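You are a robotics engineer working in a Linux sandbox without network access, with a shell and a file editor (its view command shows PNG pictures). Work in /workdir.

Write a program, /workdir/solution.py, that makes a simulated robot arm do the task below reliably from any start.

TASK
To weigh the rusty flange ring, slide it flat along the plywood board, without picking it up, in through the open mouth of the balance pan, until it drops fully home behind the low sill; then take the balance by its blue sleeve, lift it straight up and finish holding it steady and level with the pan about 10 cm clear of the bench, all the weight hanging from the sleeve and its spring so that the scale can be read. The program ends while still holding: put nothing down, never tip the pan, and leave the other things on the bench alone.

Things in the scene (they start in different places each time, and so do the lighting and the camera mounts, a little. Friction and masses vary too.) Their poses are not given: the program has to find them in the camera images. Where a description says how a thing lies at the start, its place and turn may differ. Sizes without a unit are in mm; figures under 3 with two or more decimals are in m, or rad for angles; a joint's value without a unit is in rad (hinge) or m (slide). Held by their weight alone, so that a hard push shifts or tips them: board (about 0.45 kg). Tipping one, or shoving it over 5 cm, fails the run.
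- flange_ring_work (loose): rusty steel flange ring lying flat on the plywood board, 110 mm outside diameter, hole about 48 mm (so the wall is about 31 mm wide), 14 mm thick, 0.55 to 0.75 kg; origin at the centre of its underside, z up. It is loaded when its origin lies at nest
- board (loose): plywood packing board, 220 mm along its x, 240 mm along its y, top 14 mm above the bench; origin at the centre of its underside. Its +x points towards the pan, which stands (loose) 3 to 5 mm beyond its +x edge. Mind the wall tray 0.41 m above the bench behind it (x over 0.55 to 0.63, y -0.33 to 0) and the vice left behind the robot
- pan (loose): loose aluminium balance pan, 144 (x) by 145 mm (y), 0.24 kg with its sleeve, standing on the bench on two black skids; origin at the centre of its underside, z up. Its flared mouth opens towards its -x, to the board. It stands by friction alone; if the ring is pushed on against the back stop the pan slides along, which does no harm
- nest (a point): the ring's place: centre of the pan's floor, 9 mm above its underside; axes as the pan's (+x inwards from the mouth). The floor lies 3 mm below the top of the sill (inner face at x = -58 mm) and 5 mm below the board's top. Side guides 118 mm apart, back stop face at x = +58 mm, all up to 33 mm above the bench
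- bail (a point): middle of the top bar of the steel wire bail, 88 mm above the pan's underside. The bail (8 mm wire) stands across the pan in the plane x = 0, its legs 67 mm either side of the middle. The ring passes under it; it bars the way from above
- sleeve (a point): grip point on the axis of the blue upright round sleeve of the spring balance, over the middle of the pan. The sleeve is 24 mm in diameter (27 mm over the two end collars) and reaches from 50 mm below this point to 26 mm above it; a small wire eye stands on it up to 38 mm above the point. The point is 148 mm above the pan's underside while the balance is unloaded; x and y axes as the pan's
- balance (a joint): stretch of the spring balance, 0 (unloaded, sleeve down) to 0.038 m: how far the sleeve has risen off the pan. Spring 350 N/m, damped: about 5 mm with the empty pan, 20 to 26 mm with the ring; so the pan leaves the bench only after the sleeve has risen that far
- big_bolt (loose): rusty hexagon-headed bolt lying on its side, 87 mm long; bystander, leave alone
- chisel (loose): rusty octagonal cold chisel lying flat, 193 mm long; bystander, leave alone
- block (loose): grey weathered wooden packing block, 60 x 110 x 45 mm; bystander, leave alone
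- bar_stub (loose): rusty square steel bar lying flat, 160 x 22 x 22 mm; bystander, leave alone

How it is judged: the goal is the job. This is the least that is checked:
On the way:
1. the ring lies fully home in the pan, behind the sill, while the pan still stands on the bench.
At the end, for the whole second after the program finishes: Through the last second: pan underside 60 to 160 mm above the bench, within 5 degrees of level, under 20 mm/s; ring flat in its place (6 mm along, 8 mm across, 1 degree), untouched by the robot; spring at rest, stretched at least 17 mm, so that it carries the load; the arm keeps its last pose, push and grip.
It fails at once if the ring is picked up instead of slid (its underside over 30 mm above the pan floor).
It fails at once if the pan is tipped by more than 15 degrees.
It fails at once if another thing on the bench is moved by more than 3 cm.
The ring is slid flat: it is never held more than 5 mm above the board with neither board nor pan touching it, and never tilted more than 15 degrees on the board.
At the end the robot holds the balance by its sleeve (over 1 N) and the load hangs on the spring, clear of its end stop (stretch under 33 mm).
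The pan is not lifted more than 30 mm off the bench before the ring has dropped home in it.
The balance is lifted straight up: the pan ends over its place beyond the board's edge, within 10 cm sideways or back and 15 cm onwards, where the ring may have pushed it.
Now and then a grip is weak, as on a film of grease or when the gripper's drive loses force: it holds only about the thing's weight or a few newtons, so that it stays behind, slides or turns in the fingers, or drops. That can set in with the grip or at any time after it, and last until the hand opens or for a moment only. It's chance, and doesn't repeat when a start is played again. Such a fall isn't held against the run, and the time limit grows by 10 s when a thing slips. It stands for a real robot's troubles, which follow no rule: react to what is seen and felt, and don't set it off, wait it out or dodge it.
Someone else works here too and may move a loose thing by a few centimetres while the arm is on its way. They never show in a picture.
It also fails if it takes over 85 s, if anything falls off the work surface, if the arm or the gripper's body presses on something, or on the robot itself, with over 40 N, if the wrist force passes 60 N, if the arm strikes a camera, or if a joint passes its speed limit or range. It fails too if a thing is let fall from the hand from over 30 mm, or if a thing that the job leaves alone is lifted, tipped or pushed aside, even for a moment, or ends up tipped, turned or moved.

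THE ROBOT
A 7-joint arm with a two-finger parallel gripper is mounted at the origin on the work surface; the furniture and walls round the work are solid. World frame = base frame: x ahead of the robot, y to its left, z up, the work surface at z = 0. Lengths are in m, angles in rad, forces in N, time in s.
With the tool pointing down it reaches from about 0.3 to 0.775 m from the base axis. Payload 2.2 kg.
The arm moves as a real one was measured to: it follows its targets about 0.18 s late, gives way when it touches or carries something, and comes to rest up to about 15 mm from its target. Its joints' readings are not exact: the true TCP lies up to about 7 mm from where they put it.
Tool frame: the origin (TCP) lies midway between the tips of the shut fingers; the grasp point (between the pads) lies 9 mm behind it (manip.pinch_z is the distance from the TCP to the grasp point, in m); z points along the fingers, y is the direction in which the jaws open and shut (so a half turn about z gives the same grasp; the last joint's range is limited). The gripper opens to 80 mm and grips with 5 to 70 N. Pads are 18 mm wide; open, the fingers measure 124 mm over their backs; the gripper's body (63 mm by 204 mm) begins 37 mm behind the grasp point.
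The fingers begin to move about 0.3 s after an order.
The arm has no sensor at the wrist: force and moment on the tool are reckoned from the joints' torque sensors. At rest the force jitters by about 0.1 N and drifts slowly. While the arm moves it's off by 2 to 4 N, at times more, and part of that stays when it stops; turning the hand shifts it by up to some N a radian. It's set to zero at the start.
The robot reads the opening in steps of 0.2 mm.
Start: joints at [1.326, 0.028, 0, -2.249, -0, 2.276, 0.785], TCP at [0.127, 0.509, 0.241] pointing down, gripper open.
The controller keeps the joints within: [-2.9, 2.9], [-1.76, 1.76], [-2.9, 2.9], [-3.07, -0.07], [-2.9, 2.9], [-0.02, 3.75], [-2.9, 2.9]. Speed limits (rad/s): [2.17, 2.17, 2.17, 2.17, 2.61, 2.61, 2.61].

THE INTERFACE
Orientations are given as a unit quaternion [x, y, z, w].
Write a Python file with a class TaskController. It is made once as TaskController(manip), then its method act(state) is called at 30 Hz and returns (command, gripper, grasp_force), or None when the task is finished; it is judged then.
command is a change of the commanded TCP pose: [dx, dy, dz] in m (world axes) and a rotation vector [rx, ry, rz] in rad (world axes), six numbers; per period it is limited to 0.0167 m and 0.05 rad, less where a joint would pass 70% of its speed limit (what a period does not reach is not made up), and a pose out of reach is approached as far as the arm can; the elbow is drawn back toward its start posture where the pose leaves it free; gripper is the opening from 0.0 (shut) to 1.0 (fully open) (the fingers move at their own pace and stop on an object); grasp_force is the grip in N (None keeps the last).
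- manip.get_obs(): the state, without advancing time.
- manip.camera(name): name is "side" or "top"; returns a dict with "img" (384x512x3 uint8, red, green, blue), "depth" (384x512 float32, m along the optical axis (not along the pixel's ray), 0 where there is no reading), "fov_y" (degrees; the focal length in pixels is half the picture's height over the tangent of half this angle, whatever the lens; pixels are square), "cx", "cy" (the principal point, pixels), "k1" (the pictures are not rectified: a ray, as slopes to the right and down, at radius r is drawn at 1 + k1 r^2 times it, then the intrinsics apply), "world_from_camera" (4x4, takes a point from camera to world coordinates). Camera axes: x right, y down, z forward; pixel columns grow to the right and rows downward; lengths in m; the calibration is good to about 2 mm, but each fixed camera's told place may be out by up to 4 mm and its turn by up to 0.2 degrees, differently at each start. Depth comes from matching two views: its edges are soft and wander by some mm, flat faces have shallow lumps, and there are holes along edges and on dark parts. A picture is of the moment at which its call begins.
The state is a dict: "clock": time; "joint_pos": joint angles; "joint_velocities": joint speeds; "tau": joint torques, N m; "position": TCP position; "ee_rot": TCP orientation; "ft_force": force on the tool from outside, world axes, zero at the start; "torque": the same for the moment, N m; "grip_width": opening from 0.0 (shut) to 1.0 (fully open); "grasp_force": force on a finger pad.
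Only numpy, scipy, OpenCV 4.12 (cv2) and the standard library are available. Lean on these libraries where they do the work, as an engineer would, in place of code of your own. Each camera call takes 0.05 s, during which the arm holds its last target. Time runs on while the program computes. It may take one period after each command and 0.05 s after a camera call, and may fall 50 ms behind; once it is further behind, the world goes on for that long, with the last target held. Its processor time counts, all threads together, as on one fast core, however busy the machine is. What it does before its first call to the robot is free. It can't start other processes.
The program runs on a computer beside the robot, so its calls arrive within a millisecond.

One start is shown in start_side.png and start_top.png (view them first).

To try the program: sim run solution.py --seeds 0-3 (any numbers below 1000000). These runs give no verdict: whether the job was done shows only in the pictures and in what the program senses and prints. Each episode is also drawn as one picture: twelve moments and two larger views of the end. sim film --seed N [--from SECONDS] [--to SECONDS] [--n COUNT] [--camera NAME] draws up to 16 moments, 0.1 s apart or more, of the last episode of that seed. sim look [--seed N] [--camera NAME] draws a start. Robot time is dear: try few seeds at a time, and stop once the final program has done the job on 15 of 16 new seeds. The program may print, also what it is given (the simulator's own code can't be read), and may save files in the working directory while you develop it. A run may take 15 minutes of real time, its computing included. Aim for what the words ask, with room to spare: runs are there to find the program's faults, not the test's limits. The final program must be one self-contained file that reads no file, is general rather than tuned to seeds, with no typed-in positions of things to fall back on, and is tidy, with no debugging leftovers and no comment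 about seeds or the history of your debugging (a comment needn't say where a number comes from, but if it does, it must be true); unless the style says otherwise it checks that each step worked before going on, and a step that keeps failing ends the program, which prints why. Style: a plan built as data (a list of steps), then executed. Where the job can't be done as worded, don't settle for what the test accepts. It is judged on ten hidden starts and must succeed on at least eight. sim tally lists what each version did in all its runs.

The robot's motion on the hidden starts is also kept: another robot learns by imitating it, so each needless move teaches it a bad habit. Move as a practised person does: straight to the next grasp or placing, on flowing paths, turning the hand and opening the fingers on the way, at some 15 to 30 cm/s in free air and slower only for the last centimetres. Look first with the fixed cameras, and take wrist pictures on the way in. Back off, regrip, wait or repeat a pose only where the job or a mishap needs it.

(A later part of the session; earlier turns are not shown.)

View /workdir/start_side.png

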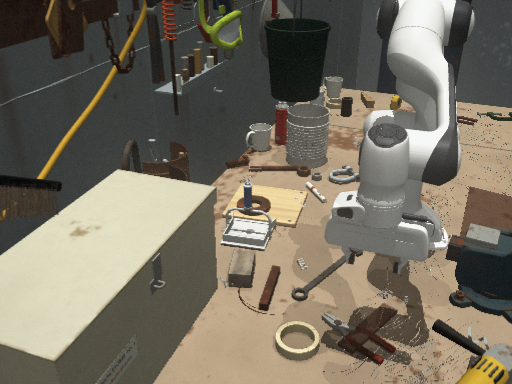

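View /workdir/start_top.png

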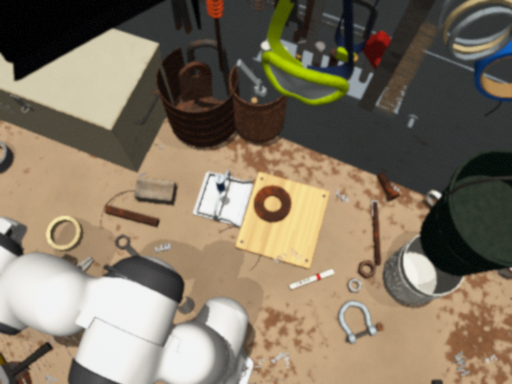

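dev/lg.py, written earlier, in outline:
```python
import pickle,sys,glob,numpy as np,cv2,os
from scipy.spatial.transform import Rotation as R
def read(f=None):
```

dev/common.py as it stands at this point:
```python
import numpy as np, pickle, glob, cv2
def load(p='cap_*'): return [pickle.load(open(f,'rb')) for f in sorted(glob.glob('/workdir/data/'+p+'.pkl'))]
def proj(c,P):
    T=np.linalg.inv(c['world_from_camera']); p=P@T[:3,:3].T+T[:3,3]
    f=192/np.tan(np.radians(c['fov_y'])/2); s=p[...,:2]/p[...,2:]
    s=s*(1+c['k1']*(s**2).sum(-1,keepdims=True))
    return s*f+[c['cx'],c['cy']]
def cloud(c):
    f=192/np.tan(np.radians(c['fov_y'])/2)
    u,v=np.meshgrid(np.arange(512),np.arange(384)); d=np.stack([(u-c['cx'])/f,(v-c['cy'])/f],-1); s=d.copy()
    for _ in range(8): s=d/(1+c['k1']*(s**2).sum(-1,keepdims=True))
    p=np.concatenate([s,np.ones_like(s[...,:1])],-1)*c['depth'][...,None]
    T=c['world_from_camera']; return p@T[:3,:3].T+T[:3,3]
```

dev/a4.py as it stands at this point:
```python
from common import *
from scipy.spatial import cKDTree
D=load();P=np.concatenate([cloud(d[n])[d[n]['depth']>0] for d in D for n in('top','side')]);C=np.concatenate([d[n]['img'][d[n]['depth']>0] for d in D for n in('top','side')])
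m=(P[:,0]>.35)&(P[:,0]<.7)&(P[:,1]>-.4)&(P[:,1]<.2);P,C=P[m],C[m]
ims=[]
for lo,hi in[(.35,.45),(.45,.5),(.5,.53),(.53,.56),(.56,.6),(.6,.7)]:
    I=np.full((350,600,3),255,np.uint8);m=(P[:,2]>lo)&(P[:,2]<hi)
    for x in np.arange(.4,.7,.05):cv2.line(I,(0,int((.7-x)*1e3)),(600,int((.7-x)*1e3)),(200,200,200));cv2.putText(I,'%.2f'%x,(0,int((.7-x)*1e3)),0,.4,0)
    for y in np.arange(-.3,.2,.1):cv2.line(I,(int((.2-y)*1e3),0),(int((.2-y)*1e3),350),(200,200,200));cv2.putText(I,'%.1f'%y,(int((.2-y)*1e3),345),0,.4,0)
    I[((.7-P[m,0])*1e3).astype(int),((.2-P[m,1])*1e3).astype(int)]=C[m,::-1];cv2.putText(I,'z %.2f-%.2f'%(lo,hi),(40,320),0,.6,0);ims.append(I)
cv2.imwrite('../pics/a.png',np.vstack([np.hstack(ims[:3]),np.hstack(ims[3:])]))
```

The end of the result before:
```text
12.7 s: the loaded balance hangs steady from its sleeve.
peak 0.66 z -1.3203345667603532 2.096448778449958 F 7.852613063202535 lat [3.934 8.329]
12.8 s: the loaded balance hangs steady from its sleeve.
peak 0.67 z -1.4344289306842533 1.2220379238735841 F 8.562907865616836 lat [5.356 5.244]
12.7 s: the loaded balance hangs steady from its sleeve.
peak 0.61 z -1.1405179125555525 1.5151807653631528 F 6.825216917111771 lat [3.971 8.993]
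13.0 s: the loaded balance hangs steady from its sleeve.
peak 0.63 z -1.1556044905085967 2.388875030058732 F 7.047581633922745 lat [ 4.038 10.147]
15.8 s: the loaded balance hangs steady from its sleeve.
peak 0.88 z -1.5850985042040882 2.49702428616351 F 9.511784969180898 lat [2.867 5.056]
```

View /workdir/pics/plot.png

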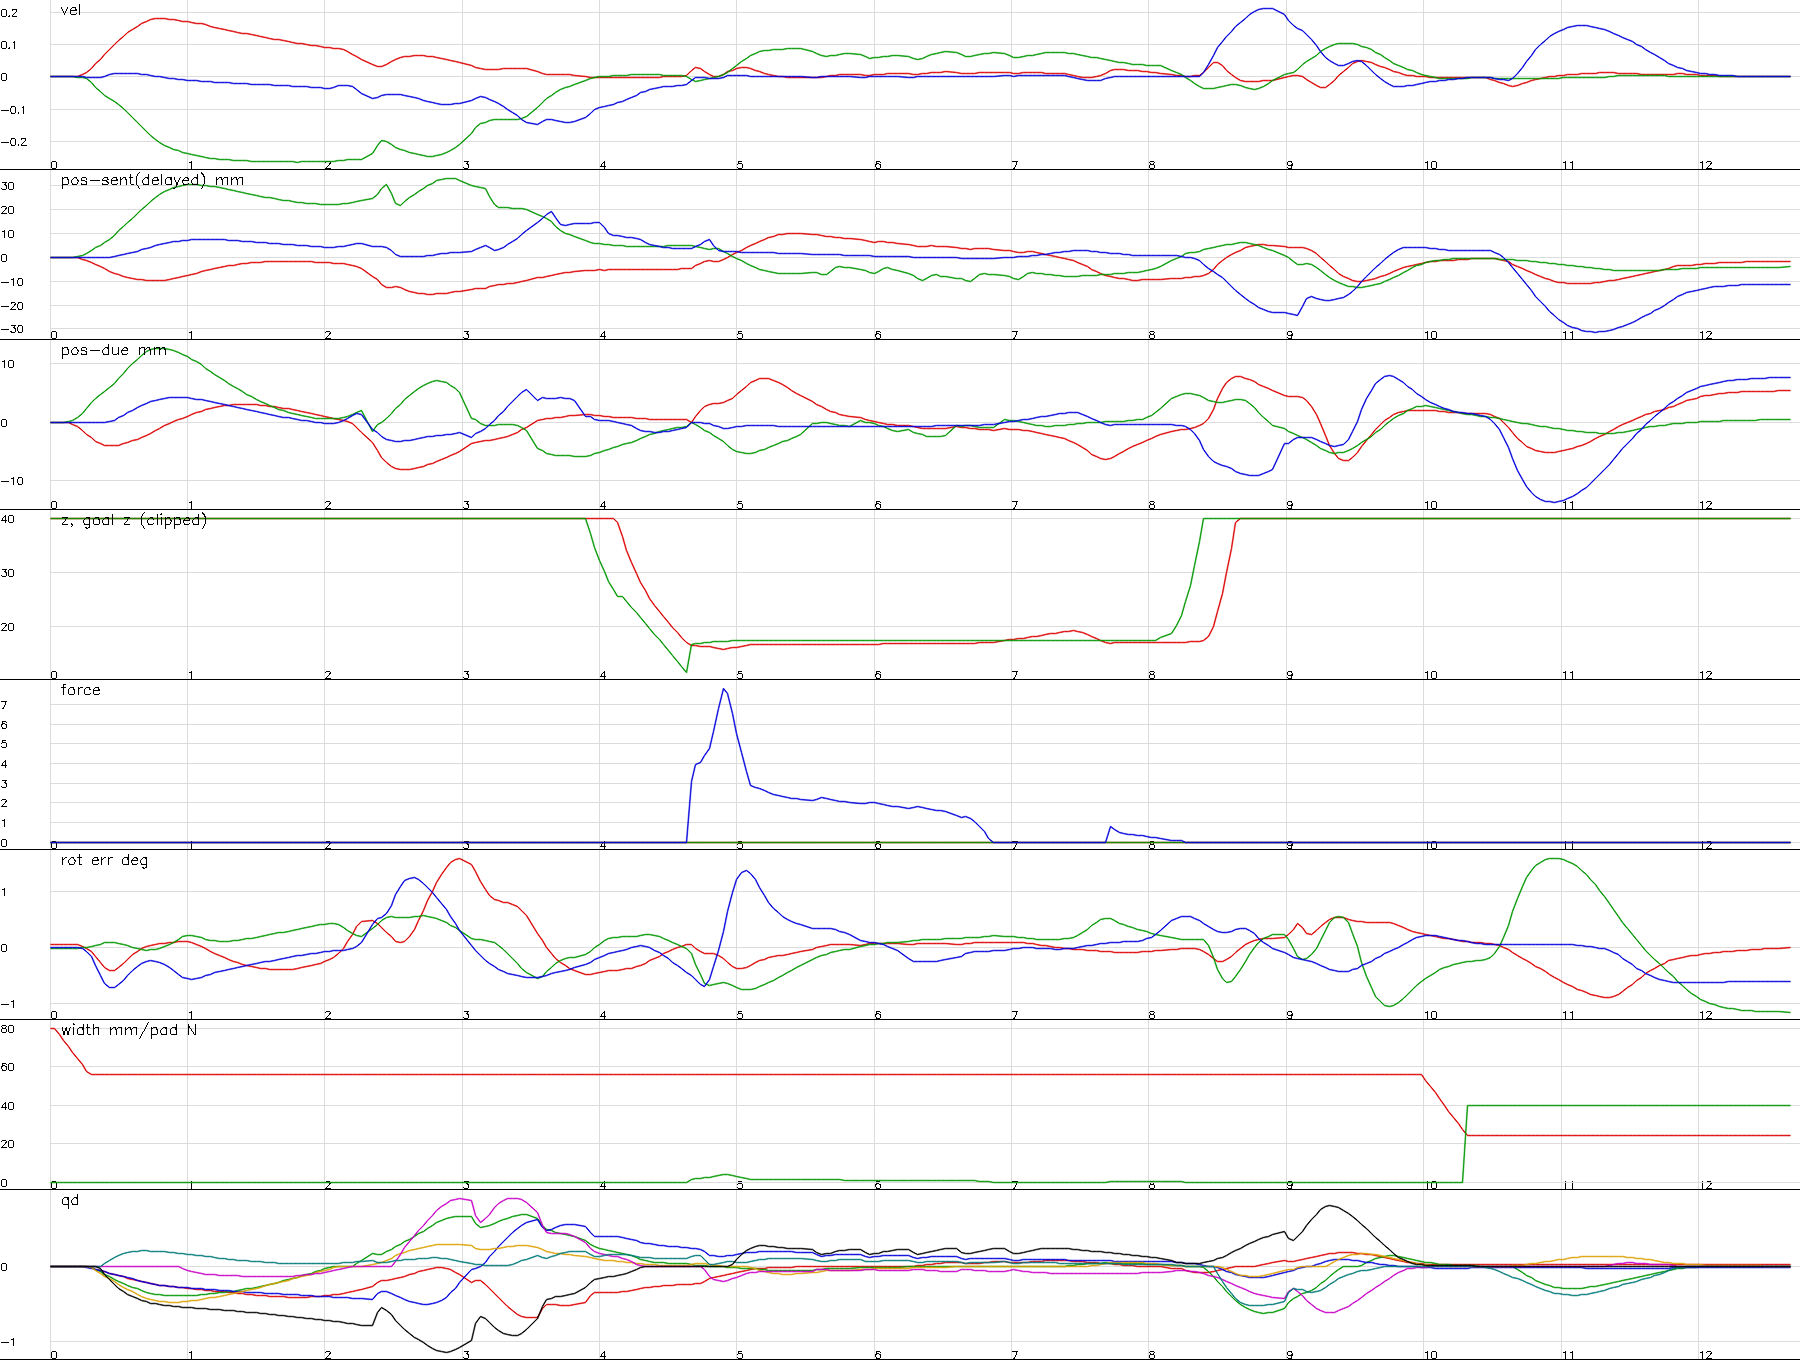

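```bash
cd /workdir/dev; cat p1.py p2.py wrap.py > try.py; cd ..; sim run dev/try.py --seeds 0; cd dev; python3 lg.py
```

View /workdir/pics/plot.png

```text
seed 0: ran (10.49 s, 0.06 s of it while the program computed)
  peaks (forces smoothed over 0.04 s; joint_speed as a share of its limit): {'wrist_N': 13.71, 'joint_speed': 0.45}
  printed:
    LOG /workdir/data/log_222263_1326.pkl
      0.00 pan [10.618 10.053] 0.0 0.9092
      0.00 ring [-163.231    5.784] 0.9158
      0.00 survey [0.48  0.078] 76.7212 [-178.205   -3.506]
      2.42 pan [ 0.327 -0.024] 0.0 0.9127
      2.42 ring [-177.665   -2.817] 0.9062
      3.14 pan [ 0.433 -0.072] 0.0 0.9126
      3.14 ring [-180.599   -4.283] 0.8664
      3.59 pan [ 0.186 -0.051] 0.0 0.9123
      3.59 ring [-180.104   -3.629] 0.891
      3.94 pan [ 0.225 -0.155] 0.0 0.9147
      3.94 ring [-181.362   -3.406] 0.9069
      4.83 touch [ 0.428 -0.17   0.017] [ 0.427 -0.171  0.01   1.357  0.175] [-3.464  1.164  8.996] 4.6269
      5.62 ring [-148.719  -11.041] 0.9043
      5.62 offset [-14.308  -0.069]
      6.01 ring [-131.356   -9.698] 0.911
      6.01 offset [-7.371  3.607]
      6.39 ring [-118.852   -6.86 ] 0.9091
      6.39 offset [-0.263  4.396]
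      6.78 ring [-89.749  -0.783] 0.9058
      6.78 offset [0.673 2.53 ]
      8.32 pan [51.12  -2.162] 0.0 0.5251
    8.3 s: 'slide the ring home' failed: the pan is not to be seen where it should be
      9.14 pan [47.379 -1.714] 0.0 0.5018
    Giving up: no recovery from 'slide the ring home': the pan is not to be seen where it should be
seed 0 drawn, picture: /workdir/pics/film_8_0.png
1 run
```

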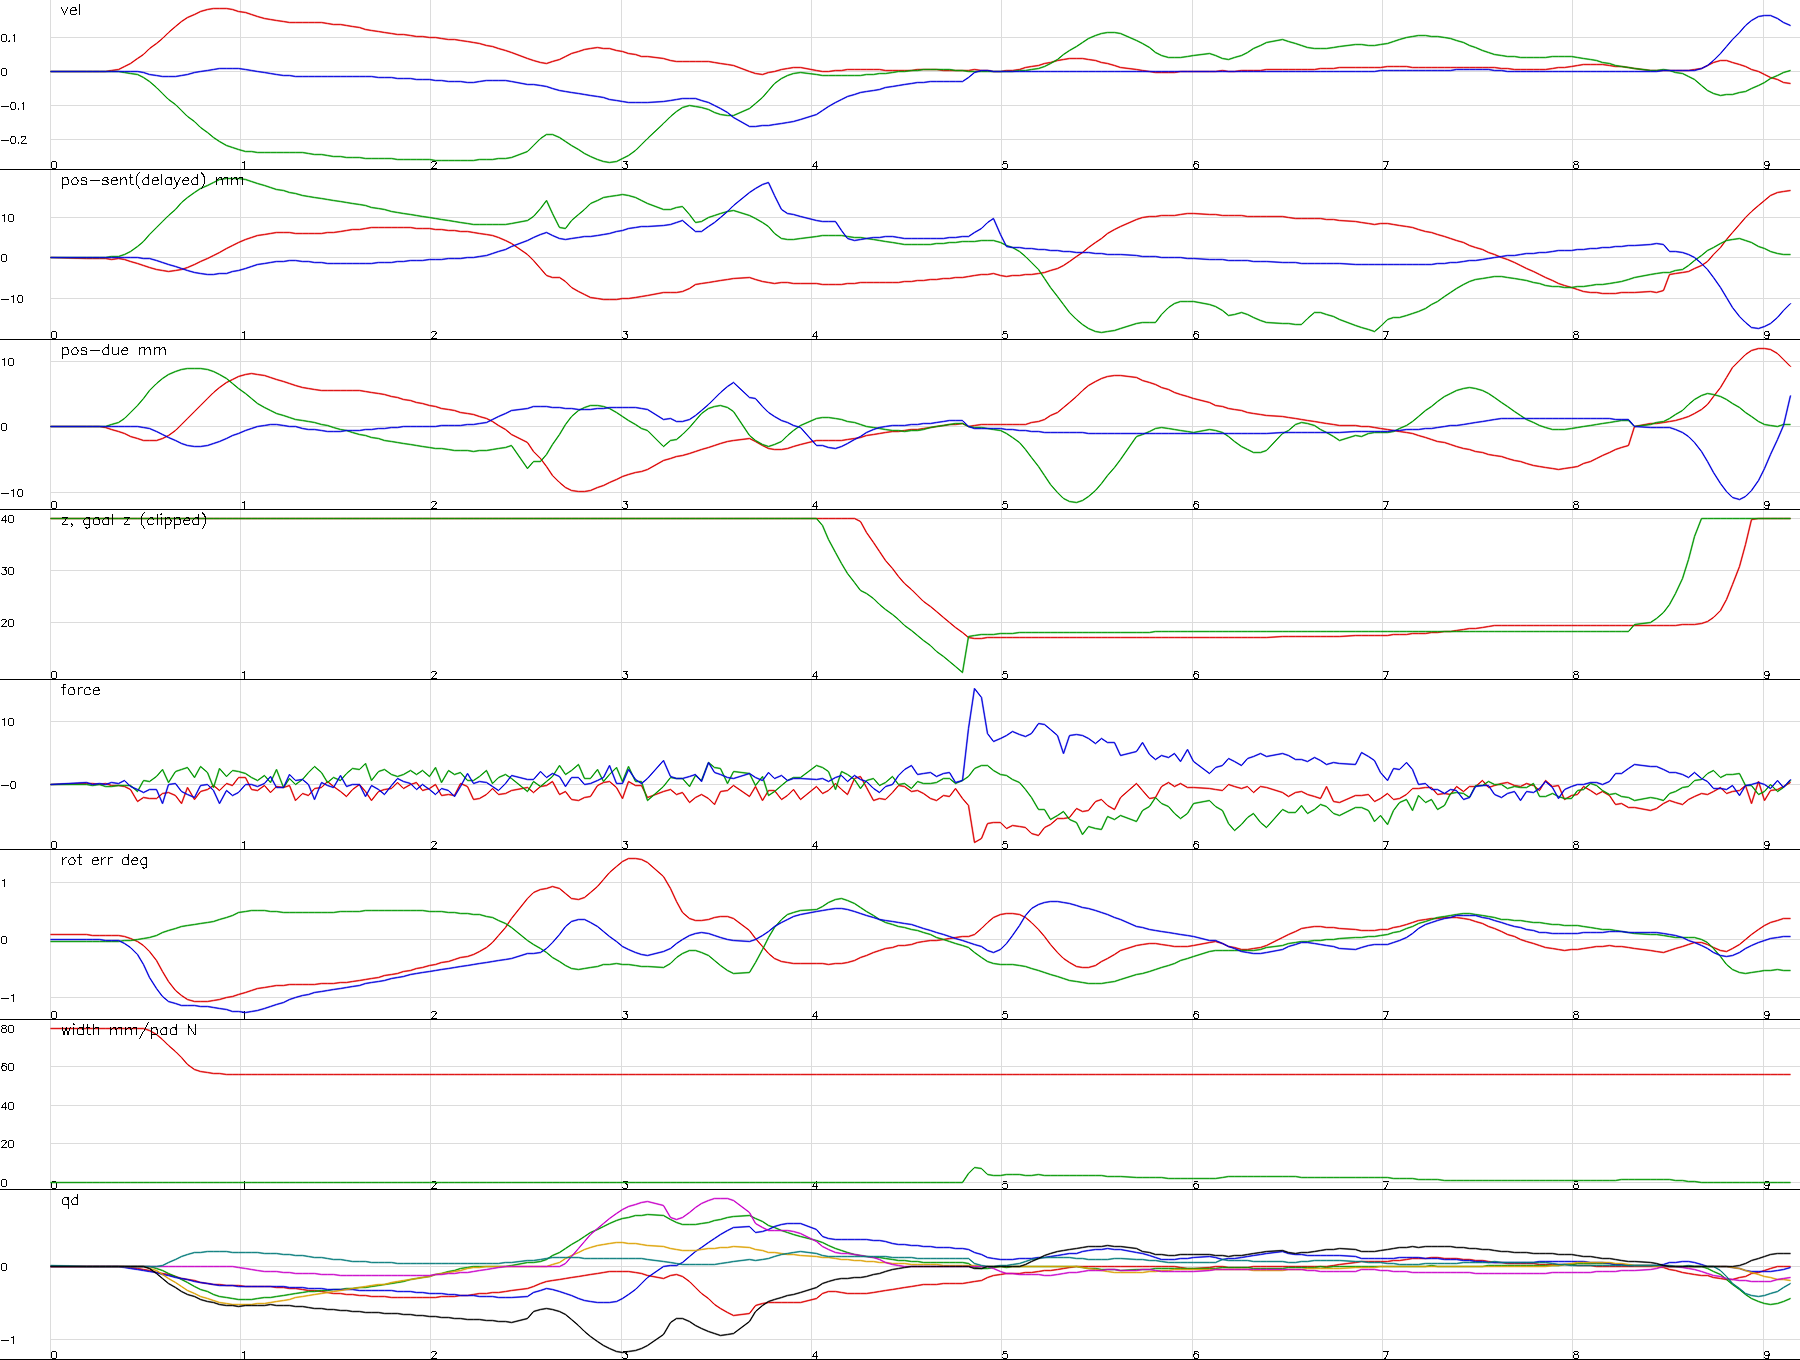

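```bash
cd /workdir/dev; cat > cams.py <<'E'
from lg import *;from common import proj
S,C=read(sys.argv[1] if len(sys.argv)>1 else None)
ims=[]
for _,n,st,c in C:
    if n!='side':continue
    u,v=proj(c,np.array([.46,-.02,.08])).astype(int)
    I=cv2.resize(c['img'][v-62:v+50,u-55:u+55,::-1],None,fx=3.3,fy=3.3,interpolation=cv2.INTER_CUBIC);cv2.putText(I,'%.2f'%st['clock'],(5,20),0,.7,(0,255,255),2);ims.append(I)
ims=ims[-20:]
while len(ims)%5:ims.append(ims[0]*0)
cv2.imwrite('../pics/a.png',np.vstack([np.hstack(ims[i:i+5]) for i in range(0,len(ims),5)]))
E
python3 cams.py
```

View /workdir/pics/a.png

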